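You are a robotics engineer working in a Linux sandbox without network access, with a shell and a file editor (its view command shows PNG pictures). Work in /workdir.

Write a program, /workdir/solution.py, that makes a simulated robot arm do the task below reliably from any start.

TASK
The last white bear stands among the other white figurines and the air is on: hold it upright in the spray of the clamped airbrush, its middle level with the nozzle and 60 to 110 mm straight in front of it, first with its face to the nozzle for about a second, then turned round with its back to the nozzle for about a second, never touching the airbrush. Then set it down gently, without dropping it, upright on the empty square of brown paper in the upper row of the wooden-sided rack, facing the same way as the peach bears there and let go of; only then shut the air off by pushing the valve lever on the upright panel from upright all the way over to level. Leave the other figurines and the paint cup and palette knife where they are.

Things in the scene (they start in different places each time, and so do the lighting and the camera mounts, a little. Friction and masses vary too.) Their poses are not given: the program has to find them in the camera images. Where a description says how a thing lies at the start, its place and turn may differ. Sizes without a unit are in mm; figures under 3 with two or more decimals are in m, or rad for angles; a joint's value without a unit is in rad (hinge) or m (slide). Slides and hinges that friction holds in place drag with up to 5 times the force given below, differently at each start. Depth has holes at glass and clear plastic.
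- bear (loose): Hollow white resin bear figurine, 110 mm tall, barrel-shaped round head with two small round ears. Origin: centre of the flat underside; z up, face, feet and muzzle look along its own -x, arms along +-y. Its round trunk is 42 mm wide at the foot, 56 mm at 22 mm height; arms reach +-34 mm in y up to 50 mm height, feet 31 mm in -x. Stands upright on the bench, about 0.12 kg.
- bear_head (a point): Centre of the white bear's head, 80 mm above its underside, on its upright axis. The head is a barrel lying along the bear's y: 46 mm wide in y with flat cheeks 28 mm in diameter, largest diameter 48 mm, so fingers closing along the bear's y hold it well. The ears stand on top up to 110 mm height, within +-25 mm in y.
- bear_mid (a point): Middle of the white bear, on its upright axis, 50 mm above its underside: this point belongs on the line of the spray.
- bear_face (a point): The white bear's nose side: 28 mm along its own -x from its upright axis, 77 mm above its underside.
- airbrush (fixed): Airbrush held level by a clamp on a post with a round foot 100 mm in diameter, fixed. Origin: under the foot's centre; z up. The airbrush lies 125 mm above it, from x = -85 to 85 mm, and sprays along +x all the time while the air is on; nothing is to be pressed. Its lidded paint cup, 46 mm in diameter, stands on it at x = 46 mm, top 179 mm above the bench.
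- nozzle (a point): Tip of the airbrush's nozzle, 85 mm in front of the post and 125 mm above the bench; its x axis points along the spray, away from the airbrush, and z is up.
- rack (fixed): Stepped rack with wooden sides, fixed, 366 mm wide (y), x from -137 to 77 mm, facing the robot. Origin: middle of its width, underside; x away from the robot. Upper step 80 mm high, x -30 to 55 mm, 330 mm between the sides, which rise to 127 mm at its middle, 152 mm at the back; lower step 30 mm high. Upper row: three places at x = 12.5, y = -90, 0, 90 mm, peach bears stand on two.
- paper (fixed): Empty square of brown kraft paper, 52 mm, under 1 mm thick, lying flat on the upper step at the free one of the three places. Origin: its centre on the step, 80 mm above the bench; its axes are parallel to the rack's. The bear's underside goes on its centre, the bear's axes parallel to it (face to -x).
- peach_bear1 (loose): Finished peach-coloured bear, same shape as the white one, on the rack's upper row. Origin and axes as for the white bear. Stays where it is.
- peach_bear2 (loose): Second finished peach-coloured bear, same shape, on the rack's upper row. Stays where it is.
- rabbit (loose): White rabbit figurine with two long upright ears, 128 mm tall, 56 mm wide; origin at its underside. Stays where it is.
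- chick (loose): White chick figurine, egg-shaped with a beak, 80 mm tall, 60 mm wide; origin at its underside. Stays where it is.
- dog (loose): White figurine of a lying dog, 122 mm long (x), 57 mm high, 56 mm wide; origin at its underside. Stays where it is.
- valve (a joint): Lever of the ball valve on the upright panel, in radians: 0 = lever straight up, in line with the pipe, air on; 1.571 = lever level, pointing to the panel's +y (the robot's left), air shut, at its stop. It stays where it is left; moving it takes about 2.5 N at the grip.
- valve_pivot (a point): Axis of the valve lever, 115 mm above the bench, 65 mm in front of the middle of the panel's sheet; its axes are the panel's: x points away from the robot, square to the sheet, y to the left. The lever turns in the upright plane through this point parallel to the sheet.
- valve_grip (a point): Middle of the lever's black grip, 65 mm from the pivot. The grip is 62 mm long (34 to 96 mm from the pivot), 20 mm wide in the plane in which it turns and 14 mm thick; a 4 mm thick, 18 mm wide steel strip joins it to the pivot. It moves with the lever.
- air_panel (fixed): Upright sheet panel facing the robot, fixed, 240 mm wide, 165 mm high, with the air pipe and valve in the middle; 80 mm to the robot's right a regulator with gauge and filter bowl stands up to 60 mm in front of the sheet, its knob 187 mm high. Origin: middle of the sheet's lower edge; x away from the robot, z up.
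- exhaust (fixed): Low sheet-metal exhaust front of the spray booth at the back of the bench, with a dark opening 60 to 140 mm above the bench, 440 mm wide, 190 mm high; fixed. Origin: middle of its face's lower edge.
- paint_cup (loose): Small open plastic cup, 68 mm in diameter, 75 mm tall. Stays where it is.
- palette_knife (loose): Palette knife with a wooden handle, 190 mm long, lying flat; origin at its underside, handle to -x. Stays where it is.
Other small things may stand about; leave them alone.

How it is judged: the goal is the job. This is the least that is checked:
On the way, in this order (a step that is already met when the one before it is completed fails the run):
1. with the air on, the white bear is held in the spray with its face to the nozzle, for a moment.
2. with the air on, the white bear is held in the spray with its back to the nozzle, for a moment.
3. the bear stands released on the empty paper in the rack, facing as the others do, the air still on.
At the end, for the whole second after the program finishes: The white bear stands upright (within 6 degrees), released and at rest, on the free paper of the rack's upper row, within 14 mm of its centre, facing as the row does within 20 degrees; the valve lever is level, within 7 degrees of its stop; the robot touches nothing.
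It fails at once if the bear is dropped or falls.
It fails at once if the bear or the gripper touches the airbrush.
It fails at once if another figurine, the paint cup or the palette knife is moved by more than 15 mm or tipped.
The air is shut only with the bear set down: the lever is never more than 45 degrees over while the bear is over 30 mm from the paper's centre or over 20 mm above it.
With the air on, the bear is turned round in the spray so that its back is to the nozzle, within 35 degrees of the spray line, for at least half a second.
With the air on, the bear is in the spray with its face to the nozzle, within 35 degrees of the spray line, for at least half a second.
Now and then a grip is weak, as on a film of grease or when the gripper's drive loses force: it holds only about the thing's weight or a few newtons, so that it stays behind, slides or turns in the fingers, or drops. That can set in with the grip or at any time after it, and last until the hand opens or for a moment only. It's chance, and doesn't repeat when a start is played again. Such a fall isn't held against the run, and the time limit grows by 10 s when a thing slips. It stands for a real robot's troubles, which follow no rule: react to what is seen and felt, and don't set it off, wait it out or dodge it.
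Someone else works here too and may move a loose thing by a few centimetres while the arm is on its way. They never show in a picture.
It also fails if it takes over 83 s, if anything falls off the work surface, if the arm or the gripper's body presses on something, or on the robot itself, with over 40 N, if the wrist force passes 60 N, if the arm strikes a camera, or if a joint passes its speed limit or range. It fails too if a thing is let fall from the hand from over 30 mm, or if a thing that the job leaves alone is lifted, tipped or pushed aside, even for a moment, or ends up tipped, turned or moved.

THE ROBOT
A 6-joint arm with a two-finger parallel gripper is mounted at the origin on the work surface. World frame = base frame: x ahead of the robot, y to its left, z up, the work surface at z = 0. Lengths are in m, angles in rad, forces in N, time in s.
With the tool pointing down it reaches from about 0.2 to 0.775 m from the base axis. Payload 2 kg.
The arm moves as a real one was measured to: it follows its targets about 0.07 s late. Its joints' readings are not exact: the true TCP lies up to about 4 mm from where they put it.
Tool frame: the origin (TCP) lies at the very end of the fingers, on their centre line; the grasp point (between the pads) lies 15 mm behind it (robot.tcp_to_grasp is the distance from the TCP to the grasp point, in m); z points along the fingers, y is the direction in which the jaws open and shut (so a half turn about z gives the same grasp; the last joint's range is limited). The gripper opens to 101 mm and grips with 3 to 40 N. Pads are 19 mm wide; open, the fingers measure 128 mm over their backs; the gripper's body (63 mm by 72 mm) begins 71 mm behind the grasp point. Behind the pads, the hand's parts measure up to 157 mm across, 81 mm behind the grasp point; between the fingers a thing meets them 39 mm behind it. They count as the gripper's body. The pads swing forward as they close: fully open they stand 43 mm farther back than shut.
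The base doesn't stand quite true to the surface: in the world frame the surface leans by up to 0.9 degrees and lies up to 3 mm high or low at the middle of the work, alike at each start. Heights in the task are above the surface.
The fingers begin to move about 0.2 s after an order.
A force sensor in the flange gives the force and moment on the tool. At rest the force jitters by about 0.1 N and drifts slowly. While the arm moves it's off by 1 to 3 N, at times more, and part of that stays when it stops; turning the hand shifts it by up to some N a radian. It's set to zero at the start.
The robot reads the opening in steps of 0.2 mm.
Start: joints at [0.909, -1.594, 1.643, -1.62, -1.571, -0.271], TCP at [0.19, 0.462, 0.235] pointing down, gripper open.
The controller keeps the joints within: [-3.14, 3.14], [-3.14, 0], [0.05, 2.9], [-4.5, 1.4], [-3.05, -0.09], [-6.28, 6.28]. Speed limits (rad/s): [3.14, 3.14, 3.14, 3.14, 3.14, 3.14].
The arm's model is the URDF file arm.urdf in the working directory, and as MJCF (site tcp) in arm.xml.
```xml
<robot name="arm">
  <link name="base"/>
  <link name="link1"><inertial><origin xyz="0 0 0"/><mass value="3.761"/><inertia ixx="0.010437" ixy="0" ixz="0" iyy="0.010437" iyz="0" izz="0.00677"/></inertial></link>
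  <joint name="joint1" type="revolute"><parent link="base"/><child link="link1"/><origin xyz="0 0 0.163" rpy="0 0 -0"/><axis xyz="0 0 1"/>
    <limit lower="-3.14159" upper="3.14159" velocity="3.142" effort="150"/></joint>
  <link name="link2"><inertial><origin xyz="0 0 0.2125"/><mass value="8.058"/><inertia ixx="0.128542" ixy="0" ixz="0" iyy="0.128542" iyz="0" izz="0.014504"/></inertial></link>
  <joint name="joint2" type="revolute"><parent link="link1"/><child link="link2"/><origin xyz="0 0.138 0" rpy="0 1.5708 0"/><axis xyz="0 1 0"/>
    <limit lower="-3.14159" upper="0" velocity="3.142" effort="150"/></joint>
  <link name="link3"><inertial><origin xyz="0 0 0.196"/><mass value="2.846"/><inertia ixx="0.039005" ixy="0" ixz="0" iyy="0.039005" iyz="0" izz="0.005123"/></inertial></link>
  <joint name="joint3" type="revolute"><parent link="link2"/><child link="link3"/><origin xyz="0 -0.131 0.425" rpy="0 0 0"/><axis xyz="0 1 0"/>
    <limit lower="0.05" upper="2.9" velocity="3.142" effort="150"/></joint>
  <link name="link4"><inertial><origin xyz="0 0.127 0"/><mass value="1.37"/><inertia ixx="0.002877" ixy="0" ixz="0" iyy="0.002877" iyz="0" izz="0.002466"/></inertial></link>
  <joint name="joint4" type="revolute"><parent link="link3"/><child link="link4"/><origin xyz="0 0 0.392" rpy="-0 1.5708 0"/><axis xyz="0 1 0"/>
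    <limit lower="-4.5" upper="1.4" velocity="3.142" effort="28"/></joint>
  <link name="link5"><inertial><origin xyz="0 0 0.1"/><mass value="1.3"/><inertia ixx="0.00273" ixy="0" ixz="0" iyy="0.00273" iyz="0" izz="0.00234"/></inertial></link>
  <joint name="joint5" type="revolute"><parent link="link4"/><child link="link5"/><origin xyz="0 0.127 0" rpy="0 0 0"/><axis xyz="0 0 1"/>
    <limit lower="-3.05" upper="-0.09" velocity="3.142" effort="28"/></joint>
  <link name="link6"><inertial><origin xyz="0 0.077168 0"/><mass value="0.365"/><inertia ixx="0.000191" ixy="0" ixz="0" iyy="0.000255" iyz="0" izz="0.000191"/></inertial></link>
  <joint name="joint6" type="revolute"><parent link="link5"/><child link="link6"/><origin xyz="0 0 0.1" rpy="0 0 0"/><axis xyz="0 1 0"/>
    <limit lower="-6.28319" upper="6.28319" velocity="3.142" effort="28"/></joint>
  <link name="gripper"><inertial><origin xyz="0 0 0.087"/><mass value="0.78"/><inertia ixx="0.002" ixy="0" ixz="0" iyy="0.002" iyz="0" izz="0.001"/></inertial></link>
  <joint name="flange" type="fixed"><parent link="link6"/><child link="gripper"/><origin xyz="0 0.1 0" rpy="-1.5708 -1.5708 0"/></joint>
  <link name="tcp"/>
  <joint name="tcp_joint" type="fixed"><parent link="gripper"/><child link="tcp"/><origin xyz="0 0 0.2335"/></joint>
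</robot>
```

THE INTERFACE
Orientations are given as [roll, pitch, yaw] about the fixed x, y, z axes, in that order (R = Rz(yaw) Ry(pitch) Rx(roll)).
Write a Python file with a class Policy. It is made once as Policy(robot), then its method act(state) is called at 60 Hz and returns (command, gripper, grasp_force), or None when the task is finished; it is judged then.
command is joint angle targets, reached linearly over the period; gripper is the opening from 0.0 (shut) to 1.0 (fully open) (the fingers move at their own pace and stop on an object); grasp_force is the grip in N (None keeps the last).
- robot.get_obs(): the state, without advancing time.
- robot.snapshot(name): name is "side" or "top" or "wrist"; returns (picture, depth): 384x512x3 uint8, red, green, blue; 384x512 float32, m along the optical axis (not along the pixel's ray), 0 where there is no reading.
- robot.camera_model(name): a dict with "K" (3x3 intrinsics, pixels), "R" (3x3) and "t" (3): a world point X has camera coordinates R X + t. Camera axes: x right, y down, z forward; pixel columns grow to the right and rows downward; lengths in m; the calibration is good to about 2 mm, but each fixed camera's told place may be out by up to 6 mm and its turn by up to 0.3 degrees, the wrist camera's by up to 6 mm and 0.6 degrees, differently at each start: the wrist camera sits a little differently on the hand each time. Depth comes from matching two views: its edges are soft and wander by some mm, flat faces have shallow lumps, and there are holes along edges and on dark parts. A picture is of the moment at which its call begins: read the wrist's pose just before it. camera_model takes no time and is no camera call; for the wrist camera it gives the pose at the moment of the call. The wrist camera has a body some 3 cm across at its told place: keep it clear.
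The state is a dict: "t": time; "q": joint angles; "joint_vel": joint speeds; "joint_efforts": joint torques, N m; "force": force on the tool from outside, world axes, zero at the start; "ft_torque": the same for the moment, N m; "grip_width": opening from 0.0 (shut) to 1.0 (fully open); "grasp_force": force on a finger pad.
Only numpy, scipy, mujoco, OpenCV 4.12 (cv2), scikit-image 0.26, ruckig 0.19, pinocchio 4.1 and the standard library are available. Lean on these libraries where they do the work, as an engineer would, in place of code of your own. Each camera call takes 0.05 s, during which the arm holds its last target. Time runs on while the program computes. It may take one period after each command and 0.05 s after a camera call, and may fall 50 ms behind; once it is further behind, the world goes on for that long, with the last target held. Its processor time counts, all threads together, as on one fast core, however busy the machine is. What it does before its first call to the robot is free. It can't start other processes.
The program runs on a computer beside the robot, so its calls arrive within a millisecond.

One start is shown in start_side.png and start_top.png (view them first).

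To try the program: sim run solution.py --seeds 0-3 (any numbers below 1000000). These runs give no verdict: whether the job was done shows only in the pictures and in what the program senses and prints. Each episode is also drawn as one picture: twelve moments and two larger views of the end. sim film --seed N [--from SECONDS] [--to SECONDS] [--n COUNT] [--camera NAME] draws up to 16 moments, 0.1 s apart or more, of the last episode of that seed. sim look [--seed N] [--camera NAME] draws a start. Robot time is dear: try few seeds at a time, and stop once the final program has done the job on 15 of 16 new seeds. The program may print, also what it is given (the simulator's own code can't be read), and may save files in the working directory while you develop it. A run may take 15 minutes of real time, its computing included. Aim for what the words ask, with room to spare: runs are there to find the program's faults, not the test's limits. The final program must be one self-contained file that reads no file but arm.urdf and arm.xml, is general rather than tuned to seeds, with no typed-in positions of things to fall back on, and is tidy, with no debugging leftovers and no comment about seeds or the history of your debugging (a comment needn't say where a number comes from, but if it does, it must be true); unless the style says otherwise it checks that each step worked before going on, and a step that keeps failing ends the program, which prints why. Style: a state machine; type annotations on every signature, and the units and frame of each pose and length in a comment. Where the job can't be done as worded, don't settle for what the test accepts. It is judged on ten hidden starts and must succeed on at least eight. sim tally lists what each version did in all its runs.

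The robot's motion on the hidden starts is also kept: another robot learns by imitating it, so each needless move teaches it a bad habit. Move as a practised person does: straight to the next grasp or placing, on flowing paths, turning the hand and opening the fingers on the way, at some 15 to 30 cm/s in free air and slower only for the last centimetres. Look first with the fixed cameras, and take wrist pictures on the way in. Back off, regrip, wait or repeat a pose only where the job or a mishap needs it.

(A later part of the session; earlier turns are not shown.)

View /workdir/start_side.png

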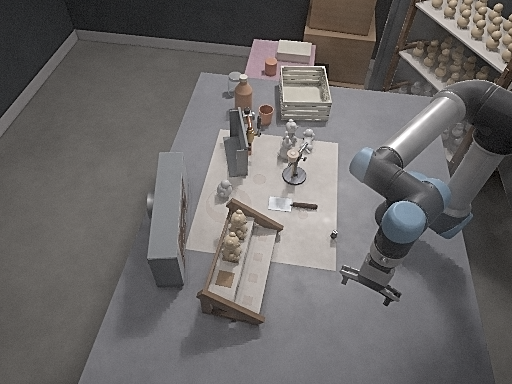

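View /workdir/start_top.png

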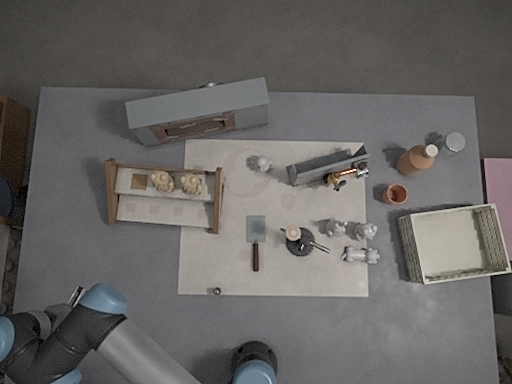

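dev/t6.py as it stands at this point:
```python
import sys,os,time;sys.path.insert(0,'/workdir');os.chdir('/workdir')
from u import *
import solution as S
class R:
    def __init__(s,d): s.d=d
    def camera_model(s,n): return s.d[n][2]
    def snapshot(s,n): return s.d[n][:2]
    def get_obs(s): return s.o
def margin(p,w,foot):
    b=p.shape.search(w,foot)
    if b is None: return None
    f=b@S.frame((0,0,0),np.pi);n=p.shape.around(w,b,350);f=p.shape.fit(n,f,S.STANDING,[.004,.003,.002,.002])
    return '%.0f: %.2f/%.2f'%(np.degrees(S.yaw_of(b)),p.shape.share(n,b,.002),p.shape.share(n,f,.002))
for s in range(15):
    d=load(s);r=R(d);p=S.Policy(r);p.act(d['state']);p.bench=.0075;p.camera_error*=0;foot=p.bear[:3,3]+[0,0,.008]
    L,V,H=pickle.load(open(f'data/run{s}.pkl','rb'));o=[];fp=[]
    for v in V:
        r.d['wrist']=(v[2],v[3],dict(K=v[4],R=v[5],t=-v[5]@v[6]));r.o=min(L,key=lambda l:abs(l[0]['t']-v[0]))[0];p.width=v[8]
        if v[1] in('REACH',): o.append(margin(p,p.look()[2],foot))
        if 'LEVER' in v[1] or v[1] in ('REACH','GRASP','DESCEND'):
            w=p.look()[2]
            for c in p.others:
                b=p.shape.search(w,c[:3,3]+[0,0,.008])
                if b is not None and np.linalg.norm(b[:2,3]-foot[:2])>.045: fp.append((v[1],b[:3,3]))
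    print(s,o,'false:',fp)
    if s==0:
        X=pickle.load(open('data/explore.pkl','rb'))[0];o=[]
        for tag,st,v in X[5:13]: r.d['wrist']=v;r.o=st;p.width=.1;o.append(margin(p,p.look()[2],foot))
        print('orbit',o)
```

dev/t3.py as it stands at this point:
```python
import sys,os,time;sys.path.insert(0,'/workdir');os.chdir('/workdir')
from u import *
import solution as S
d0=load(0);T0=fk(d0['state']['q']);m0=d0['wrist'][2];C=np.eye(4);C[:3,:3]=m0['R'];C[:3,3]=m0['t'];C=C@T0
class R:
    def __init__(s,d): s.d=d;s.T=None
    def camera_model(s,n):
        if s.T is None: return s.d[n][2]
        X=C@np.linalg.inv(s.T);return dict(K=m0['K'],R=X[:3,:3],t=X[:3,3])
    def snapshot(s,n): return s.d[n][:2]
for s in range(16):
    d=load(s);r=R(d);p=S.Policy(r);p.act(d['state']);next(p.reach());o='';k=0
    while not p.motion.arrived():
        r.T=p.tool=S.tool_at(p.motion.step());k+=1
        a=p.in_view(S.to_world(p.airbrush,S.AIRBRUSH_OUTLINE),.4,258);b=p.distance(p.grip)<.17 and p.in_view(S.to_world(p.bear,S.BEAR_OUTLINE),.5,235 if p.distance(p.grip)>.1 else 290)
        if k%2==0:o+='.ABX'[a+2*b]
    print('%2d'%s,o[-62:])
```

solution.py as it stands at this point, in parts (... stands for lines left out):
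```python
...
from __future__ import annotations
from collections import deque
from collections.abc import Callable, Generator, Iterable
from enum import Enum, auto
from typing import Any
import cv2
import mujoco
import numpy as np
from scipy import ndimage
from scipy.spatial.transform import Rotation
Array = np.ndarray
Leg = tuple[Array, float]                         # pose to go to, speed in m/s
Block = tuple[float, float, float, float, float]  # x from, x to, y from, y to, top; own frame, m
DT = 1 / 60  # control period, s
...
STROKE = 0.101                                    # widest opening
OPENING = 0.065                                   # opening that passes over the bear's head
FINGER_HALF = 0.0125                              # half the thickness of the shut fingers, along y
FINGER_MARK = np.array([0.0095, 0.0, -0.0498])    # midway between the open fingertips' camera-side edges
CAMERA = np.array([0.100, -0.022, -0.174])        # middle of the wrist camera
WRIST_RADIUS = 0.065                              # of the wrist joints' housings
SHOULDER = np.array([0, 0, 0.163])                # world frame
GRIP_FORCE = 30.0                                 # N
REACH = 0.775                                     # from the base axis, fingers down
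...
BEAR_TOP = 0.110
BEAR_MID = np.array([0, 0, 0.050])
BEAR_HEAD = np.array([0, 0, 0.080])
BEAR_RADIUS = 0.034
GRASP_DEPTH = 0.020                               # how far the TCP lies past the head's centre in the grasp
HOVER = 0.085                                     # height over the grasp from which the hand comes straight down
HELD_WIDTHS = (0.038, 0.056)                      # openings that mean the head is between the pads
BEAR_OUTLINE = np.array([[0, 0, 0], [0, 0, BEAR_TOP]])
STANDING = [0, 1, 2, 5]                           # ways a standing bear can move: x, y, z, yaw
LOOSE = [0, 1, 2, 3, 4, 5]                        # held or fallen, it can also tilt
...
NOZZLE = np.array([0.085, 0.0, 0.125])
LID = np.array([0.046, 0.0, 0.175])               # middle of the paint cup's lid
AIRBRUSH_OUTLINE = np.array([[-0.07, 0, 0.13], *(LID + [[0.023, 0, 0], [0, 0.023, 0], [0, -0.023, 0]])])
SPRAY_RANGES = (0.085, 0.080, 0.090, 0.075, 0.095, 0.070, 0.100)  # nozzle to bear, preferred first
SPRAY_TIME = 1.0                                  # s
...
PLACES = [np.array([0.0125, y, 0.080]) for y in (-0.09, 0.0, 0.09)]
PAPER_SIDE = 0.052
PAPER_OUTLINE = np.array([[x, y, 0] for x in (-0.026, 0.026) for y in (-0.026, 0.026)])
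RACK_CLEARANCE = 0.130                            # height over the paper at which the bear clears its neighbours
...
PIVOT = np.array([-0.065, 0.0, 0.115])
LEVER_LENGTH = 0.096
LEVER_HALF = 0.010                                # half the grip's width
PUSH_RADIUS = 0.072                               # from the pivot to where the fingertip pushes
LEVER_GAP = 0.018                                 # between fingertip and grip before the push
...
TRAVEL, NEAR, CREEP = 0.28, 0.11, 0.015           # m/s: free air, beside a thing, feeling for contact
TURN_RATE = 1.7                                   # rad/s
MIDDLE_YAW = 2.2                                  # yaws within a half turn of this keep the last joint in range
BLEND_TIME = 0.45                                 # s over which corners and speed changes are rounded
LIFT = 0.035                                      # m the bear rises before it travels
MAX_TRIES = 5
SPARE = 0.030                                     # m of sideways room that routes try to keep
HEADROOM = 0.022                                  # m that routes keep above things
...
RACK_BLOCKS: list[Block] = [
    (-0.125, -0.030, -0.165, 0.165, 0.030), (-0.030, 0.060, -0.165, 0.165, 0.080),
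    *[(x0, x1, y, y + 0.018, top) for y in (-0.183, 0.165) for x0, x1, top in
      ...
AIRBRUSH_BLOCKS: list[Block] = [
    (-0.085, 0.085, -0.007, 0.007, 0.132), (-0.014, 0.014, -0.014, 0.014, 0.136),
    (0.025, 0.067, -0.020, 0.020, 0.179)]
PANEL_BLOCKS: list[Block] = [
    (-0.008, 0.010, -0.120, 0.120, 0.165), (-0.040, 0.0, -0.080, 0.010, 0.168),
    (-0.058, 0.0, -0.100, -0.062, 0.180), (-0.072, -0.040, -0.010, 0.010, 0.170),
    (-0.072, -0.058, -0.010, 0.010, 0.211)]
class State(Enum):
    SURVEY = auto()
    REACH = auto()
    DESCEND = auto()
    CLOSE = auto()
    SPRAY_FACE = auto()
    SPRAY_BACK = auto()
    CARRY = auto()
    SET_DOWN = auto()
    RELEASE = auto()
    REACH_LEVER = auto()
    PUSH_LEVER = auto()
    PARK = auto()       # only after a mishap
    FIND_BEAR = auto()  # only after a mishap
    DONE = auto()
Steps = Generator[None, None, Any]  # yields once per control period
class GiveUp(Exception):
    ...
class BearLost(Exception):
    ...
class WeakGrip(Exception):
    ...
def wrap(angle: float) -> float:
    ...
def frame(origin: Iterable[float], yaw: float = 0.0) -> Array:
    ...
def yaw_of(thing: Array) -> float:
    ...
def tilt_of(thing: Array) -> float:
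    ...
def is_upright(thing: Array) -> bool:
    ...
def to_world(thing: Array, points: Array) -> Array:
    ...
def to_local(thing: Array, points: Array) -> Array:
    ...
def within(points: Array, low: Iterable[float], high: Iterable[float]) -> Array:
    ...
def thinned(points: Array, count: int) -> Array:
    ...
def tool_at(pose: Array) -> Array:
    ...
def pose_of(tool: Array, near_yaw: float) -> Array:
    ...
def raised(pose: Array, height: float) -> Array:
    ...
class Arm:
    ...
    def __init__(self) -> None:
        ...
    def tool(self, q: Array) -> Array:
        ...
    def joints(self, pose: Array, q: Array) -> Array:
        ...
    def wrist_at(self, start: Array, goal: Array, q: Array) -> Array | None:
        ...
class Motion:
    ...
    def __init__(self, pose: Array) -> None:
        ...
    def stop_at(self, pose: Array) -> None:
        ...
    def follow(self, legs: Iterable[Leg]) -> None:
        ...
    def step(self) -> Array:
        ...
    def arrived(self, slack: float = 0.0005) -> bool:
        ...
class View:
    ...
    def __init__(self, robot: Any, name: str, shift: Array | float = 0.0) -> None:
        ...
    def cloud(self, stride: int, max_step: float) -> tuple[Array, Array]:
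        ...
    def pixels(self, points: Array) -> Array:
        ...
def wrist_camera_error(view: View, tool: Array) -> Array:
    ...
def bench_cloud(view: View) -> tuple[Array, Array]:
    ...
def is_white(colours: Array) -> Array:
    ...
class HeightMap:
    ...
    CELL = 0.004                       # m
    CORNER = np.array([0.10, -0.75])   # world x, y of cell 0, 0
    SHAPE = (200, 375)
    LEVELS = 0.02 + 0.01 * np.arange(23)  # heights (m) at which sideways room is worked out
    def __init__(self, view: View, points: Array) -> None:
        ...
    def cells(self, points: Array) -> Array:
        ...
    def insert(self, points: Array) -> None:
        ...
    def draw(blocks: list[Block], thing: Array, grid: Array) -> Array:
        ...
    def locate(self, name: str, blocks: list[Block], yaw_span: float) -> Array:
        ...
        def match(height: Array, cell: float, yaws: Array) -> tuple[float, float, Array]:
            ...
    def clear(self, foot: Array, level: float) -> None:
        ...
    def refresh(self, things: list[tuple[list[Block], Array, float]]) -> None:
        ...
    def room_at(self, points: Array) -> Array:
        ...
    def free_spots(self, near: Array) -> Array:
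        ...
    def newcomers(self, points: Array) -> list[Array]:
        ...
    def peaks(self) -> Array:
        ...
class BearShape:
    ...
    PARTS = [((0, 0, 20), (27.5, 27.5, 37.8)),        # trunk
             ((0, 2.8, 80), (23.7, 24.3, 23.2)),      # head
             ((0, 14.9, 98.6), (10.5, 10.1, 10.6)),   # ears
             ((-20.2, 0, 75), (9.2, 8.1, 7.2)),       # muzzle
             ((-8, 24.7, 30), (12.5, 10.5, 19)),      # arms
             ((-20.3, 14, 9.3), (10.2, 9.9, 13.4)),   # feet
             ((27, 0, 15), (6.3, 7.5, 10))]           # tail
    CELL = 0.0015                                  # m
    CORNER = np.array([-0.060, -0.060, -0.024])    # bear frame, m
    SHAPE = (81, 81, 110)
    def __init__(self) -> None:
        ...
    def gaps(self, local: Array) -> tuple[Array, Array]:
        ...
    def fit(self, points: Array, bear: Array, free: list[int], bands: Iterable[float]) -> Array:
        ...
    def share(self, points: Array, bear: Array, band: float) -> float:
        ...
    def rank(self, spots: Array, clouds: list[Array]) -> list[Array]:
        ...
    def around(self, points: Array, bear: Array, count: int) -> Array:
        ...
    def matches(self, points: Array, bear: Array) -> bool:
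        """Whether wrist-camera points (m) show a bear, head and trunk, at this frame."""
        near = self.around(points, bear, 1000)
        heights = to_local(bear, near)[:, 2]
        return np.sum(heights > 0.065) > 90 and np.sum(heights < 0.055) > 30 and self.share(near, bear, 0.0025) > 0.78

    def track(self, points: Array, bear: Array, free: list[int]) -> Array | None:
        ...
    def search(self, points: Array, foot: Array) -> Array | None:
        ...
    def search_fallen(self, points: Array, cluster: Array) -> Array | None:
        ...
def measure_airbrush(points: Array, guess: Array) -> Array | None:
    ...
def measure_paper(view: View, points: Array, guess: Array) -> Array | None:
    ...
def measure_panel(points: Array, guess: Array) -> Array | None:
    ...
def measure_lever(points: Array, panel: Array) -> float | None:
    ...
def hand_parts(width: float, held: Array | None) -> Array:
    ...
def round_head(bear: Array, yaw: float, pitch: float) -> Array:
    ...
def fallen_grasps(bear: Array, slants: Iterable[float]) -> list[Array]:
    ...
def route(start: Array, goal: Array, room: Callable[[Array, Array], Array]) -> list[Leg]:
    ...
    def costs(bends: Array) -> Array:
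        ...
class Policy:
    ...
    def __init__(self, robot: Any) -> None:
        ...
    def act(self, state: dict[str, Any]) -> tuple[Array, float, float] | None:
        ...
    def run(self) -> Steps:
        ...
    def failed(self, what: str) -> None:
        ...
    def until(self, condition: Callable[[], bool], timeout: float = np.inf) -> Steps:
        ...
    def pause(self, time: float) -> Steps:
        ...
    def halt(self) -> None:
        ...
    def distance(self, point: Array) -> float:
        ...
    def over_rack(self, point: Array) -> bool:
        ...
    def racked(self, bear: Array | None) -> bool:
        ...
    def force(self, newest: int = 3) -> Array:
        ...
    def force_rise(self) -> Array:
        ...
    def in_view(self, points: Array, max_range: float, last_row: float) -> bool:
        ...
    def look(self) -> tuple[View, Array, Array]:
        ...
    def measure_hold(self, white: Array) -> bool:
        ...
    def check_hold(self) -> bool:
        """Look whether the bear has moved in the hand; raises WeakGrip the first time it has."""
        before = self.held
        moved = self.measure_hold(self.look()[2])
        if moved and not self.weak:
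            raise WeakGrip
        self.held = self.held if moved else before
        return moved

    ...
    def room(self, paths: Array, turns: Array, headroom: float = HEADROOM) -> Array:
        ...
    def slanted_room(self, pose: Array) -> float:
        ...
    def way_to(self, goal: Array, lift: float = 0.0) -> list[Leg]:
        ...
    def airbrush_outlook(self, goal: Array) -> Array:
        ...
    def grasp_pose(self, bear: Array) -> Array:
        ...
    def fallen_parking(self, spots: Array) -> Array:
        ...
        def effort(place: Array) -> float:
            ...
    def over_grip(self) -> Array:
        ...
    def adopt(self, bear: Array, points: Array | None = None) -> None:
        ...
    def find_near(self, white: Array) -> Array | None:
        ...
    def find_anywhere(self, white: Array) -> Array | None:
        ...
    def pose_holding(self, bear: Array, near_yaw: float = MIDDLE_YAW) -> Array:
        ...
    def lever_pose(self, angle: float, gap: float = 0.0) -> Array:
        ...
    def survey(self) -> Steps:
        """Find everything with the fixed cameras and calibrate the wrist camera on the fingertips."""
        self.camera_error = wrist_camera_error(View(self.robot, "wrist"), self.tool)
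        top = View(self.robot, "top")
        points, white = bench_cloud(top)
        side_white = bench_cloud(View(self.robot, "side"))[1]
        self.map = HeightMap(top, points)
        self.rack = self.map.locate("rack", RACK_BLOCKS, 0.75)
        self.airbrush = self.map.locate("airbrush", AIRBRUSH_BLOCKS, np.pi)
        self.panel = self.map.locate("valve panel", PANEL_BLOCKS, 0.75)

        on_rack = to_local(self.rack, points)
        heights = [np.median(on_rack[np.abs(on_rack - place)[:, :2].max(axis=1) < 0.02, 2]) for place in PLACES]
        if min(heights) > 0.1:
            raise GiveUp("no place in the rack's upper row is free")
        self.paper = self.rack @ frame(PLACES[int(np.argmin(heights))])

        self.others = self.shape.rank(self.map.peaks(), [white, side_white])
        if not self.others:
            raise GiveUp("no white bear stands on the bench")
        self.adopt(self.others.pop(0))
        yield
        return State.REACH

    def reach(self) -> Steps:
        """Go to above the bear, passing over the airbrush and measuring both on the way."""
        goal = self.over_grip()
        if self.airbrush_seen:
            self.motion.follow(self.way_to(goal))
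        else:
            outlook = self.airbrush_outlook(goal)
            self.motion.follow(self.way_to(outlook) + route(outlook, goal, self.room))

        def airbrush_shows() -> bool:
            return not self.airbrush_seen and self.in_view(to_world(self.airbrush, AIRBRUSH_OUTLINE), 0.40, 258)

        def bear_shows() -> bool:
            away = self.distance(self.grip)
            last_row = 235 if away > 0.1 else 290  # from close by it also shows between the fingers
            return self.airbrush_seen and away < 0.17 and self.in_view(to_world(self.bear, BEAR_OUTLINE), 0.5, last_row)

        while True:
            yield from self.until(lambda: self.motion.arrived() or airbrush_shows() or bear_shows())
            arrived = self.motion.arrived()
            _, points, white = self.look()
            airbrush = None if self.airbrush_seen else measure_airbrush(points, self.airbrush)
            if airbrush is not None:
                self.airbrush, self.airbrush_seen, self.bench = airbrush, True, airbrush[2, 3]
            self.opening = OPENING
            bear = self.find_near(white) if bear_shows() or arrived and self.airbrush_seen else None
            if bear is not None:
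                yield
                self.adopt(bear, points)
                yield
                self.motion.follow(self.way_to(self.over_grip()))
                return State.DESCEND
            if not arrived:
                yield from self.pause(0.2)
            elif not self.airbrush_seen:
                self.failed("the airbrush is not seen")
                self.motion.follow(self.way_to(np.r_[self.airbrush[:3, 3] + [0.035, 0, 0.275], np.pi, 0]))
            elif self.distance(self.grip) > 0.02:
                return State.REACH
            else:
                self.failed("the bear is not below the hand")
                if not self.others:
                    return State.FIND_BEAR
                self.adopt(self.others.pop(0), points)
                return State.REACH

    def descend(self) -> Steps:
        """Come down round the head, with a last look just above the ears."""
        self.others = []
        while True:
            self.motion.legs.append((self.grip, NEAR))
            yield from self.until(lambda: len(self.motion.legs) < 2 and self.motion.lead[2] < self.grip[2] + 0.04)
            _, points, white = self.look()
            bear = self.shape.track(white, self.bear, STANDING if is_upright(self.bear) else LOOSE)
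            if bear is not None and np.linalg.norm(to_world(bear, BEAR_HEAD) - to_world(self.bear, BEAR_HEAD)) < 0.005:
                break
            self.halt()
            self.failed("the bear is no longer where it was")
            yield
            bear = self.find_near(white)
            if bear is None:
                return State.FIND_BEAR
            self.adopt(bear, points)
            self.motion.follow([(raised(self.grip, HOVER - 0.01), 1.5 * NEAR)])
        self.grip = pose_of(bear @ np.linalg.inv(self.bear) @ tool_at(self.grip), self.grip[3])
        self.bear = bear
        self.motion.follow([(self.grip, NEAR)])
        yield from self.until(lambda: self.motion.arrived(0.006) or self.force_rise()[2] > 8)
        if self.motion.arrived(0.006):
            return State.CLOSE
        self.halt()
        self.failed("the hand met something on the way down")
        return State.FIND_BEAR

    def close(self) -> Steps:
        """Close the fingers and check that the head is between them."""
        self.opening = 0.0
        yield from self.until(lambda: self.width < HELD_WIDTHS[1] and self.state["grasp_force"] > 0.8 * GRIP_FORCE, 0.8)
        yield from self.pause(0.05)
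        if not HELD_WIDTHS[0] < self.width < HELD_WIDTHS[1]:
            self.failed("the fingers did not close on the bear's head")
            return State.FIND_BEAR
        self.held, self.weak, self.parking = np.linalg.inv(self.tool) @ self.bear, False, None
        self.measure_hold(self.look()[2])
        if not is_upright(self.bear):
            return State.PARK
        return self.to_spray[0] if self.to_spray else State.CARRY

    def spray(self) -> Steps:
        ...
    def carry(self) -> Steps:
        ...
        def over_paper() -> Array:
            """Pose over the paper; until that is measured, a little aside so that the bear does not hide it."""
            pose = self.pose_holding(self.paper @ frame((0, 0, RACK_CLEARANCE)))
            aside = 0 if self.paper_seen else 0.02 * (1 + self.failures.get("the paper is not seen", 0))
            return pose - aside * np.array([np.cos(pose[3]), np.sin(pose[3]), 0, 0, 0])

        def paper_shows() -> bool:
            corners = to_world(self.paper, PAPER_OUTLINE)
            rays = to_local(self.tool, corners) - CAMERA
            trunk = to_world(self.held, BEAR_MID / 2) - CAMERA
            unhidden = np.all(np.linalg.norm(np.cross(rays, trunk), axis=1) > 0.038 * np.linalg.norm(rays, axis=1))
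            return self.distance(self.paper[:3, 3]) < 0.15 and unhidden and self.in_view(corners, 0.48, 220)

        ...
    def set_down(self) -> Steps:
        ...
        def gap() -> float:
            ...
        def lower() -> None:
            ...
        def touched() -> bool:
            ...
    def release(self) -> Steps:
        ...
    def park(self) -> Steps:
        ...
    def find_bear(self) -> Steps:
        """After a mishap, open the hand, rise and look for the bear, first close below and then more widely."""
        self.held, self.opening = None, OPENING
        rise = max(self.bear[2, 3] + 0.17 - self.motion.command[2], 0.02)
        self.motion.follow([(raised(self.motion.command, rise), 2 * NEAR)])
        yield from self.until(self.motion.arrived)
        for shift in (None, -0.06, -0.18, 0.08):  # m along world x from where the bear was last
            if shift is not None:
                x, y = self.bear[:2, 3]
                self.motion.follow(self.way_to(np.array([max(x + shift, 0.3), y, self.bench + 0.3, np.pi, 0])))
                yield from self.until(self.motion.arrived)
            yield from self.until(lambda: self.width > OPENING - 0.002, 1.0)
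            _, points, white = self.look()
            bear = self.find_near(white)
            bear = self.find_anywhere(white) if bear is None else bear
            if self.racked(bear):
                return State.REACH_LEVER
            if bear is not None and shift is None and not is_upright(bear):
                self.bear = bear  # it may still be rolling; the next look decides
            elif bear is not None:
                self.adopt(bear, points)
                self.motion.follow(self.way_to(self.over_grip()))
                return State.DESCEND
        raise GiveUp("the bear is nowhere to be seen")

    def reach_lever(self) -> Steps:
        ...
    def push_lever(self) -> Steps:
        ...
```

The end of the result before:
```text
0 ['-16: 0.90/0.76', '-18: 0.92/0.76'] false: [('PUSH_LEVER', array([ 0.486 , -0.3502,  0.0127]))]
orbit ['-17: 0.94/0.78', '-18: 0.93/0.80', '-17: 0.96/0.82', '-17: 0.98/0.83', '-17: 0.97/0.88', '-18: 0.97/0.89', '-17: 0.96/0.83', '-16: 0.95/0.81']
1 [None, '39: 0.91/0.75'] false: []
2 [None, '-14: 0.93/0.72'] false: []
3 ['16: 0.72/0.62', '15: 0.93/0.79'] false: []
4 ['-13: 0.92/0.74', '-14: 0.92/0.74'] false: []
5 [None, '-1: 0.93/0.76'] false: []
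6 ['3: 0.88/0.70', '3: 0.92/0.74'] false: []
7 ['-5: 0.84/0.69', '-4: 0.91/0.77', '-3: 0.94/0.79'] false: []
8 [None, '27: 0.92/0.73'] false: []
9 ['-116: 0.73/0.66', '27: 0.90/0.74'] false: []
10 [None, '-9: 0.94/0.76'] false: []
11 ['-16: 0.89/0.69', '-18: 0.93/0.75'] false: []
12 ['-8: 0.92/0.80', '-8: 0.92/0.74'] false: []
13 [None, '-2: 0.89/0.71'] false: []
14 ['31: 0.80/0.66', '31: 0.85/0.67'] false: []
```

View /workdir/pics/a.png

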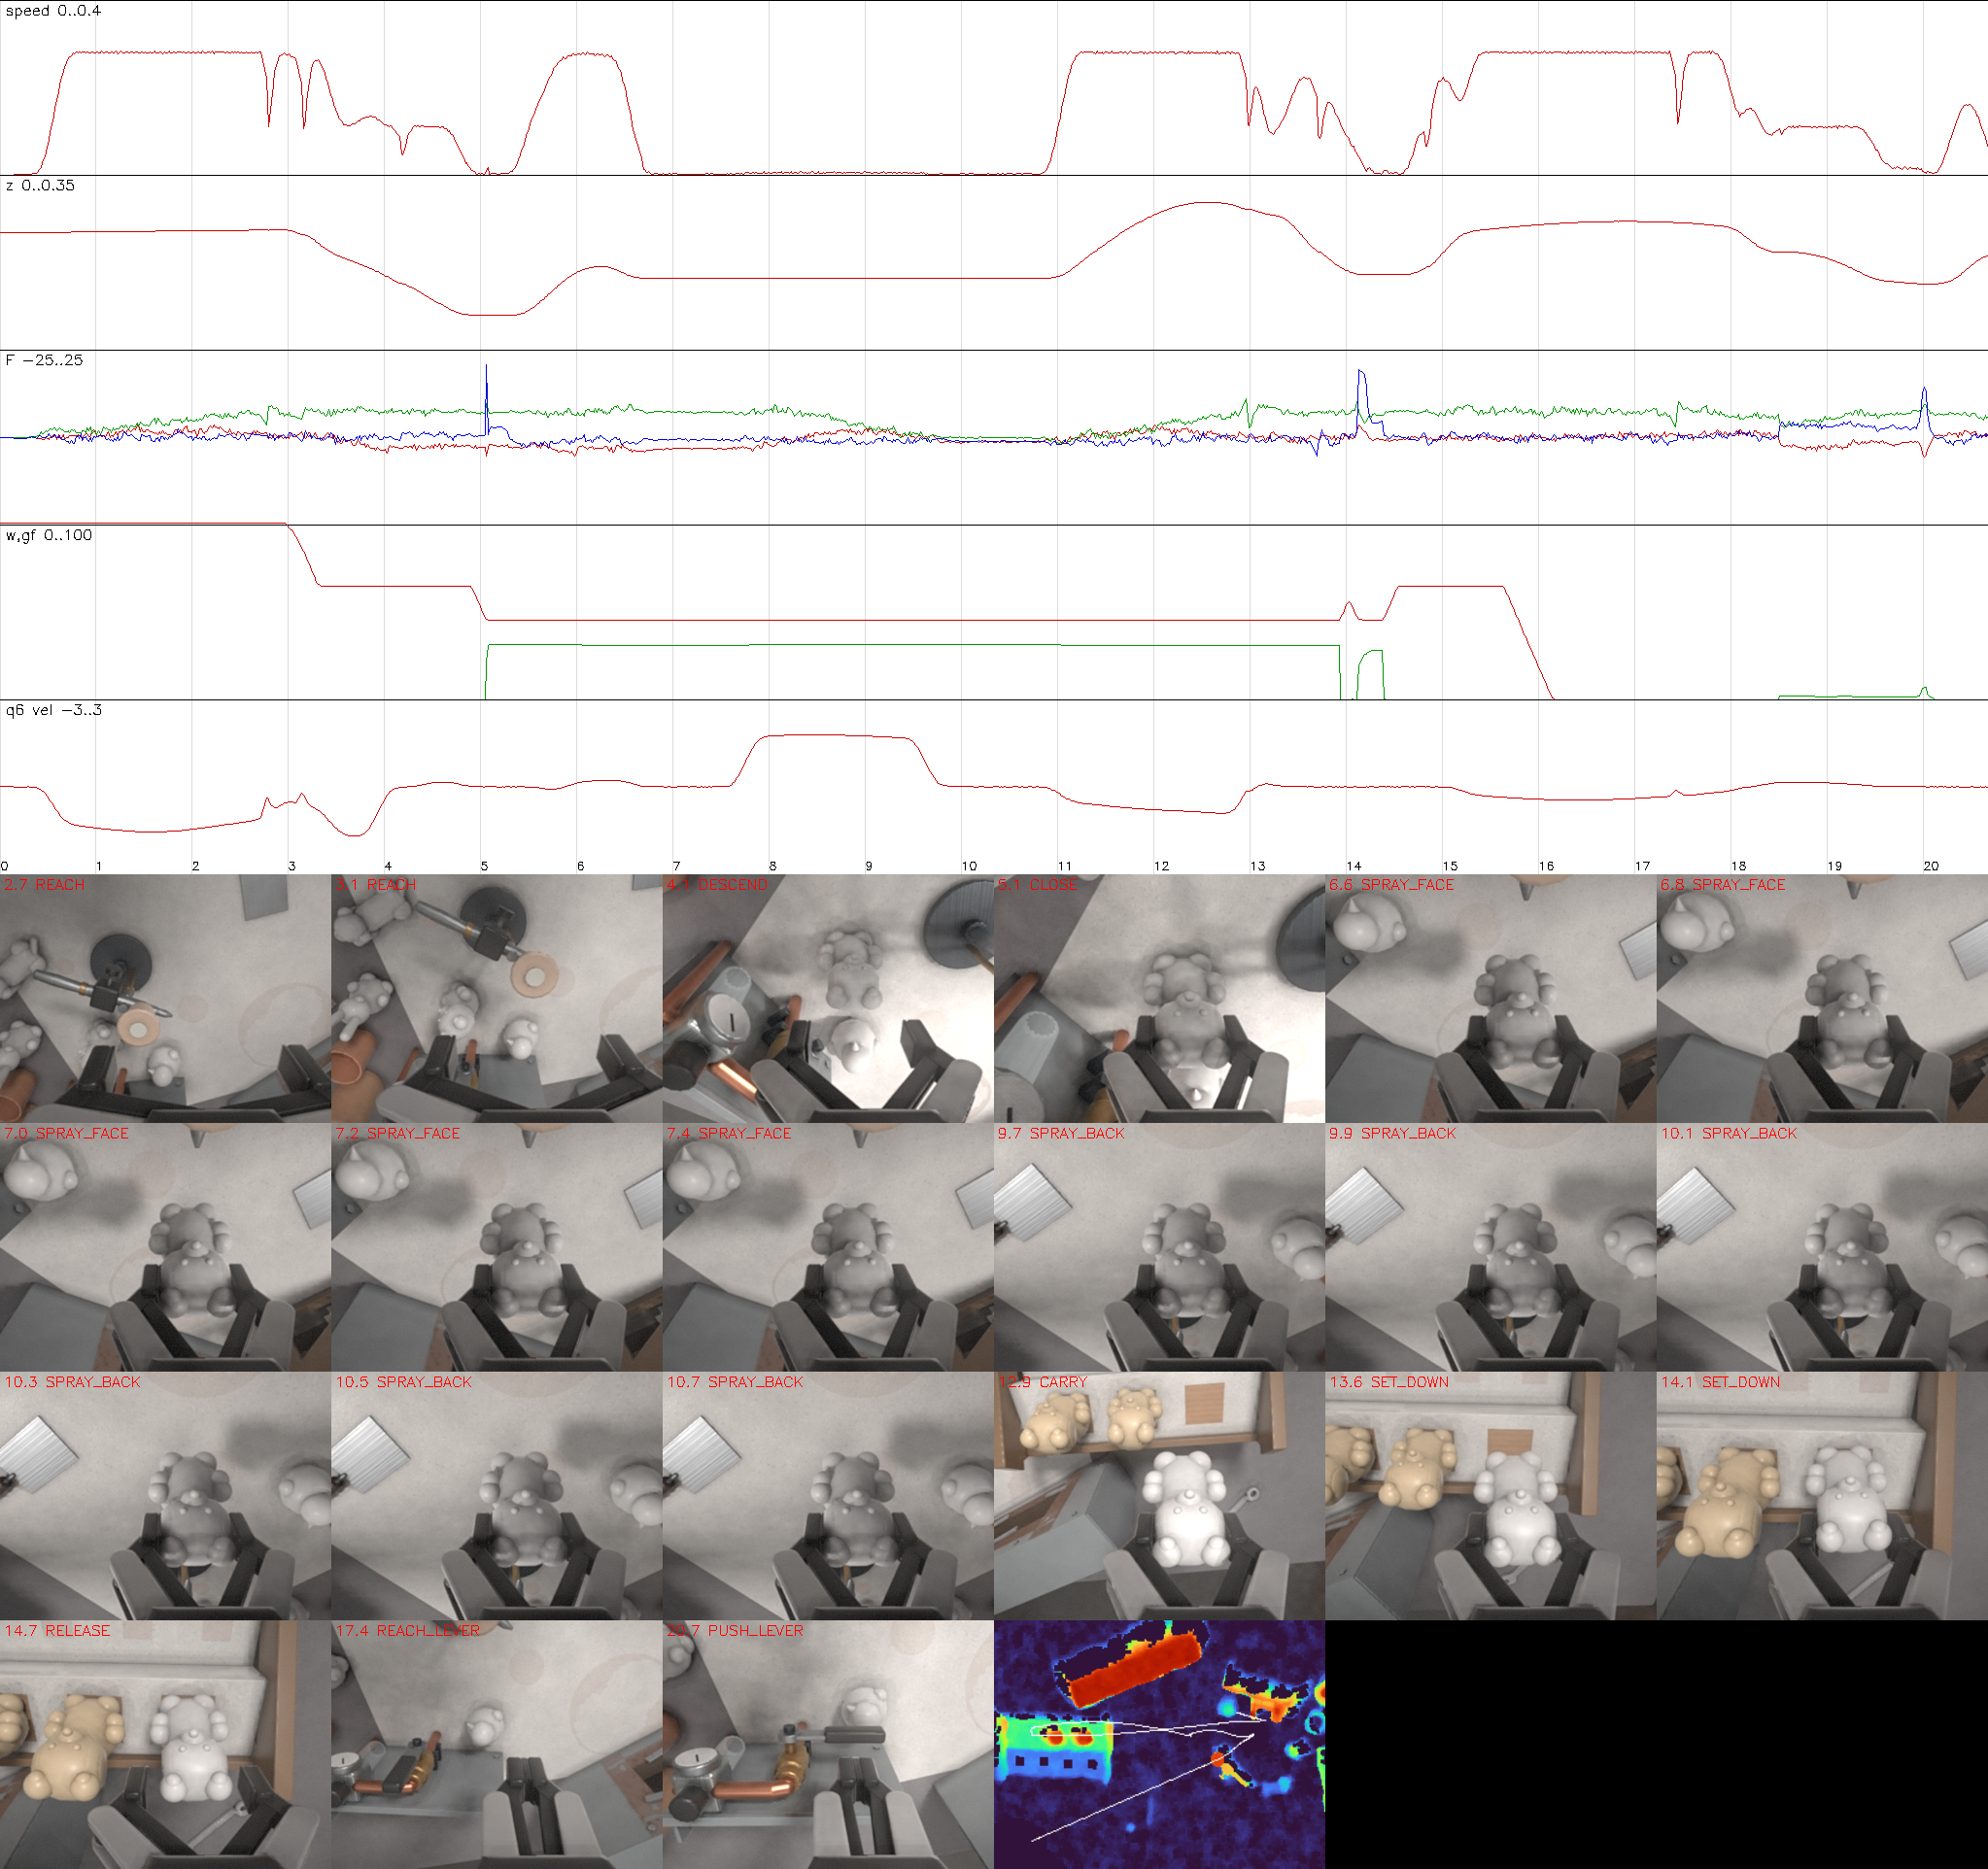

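```bash
cd /workdir; python - <<'E'
exec(open('dev/ed.py').read())
rep("and self.share(near, bear, 0.0025) > 0.78","and self.share(near, bear, 0.0025) > 0.82")
cut("        self.others = []\n        while True:","            self.adopt(bear, points)\n            self.motion.follow([(raised(self.grip, HOVER - 0.01)",'''        while True:
            self.motion.legs.append((self.grip, NEAR))
            yield from self.until(lambda: len(self.motion.legs) < 2 and self.motion.lead[2] < self.grip[2] + 0.04)
            _, points, white = self.look()
            bear = self.find_near(white)
            if bear is not None:
                change = np.linalg.inv(self.bear) @ bear
                if np.linalg.norm(to_world(change, BEAR_HEAD) - BEAR_HEAD) < 0.005 and abs(yaw_of(change)) < 0.2:
                    break
            self.halt()
            self.failed("the bear is no longer where it was")
            yield
            if bear is None:
                return State.FIND_BEAR
''')
rep('''                if not self.others:
                    return State.FIND_BEAR
                self.adopt(self.others.pop(0), points)
                return State.REACH
''','''                return State.FIND_BEAR
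''')
rep("        self.measure_hold(self.look()[2])\n        if not is_upright","        self.others.clear()\n        self.measure_hold(self.look()[2])\n        if not is_upright")
rep('''                return State.DESCEND
        raise GiveUp("the bear is nowhere''','''                return State.DESCEND
            elif self.others:
                self.adopt(self.others.pop(0), points)  # the survey's first choice was another figurine
                return State.REACH
        raise GiveUp("the bear is nowhere''')
rep("self.shape.rank(self.map.peaks(), [white, side_white])","self.shape.rank(self.map.peaks(), [white, side_white])[:2]")
rep('''            return self.airbrush_seen and away < 0.17 and self.in_view(to_world(self.bear, BEAR_OUTLINE), 0.5, last_row)''','''            outline = to_world(self.bear, BEAR_OUTLINE)
            return self.airbrush_seen and away < 0.17 and self.in_view(outline, 0.5, last_row)''')
rep("> 0.038 * np.linalg.norm(rays","> 0.033 * np.linalg.norm(rays")
rep("else 0.02 * (1 +","else 0.015 * (1 +")
done()
E
cd dev; python t6.py; cat > t7.py <<'E'
exec(open('/workdir/dev/t3.py').read().split('for s in range(16)')[0])
class Stop(Exception):pass
for s in range(16):
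    d=load(s);r=R(d);p=S.Policy(r);p.act(d['state']);p.held=np.linalg.inv(S.tool_at(p.grip))@p.bear;p.width=.046;p.weak=True
    p.motion.stop_at(p.pose_holding(p.airbrush@S.frame((.17,0,.075),np.pi)));r.T=p.tool=S.tool_at(p.motion.lead)
    def look(): raise Stop
    p.look=look;g=p.carry();H=[p.tool]*4
    try:
        while 1: next(g);H.append(S.tool_at(p.motion.step()));r.T=p.tool=H[-5]
    except Stop: print(s,'lean',p.grip[4],'dist %.3f'%p.distance(p.paper[:3,3]),'legs left',len(p.motion.legs),p.motion.arrived())
E
python t7.py
```

```text
0 ['-16: 0.90/0.76', '-18: 0.92/0.76'] false: []
orbit ['-17: 0.94/0.78', '-18: 0.93/0.80', '-17: 0.96/0.82', '-17: 0.98/0.83', '-17: 0.97/0.88', '-18: 0.97/0.89', '-17: 0.96/0.83', '-16: 0.95/0.81']
1 [None, '39: 0.91/0.75'] false: []
2 [None, '-14: 0.93/0.72'] false: []
3 ['16: 0.78/0.64', '15: 0.93/0.79'] false: []
4 ['-13: 0.92/0.74', '-14: 0.92/0.74'] false: []
5 [None, '-1: 0.93/0.76'] false: []
6 ['3: 0.88/0.70', '3: 0.92/0.74'] false: []
7 ['-5: 0.84/0.69', '-4: 0.91/0.77', '-3: 0.94/0.79'] false: []
8 [None, '27: 0.92/0.73'] false: []
9 [None, '27: 0.90/0.74'] false: []
10 [None, '-9: 0.94/0.76'] false: []
11 ['-16: 0.89/0.69', '-18: 0.93/0.75'] false: []
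12 ['-8: 0.92/0.80', '-8: 0.92/0.74'] false: []
13 [None, '-2: 0.89/0.71'] false: []
14 ['31: 0.80/0.66', '31: 0.85/0.67'] false: []
0 lean 0.0 dist 0.131 legs left 6 False
1 lean 0.12 dist 0.069 legs left 0 False
2 lean 0.0 dist 0.119 legs left 4 False
3 lean 0.0 dist 0.128 legs left 7 False
4 lean 0.0 dist 0.084 legs left 5 False
5 lean 0.0 dist 0.150 legs left 6 False
6 lean 0.0 dist 0.072 legs left 4 False
7 lean 0.0 dist 0.103 legs left 8 False
8 lean 0.0 dist 0.117 legs left 4 False
9 lean 0.0 dist 0.092 legs left 1 False
10 lean 0.0 dist 0.102 legs left 4 False
11 lean 0.0 dist 0.147 legs left 4 False
12 lean 0.0 dist 0.098 legs left 3 False
13 lean 0.0 dist 0.100 legs left 3 False
14 lean 0.36 dist 0.021 legs left 0 True
15 lean 0.0 dist 0.121 legs left 9 False
```

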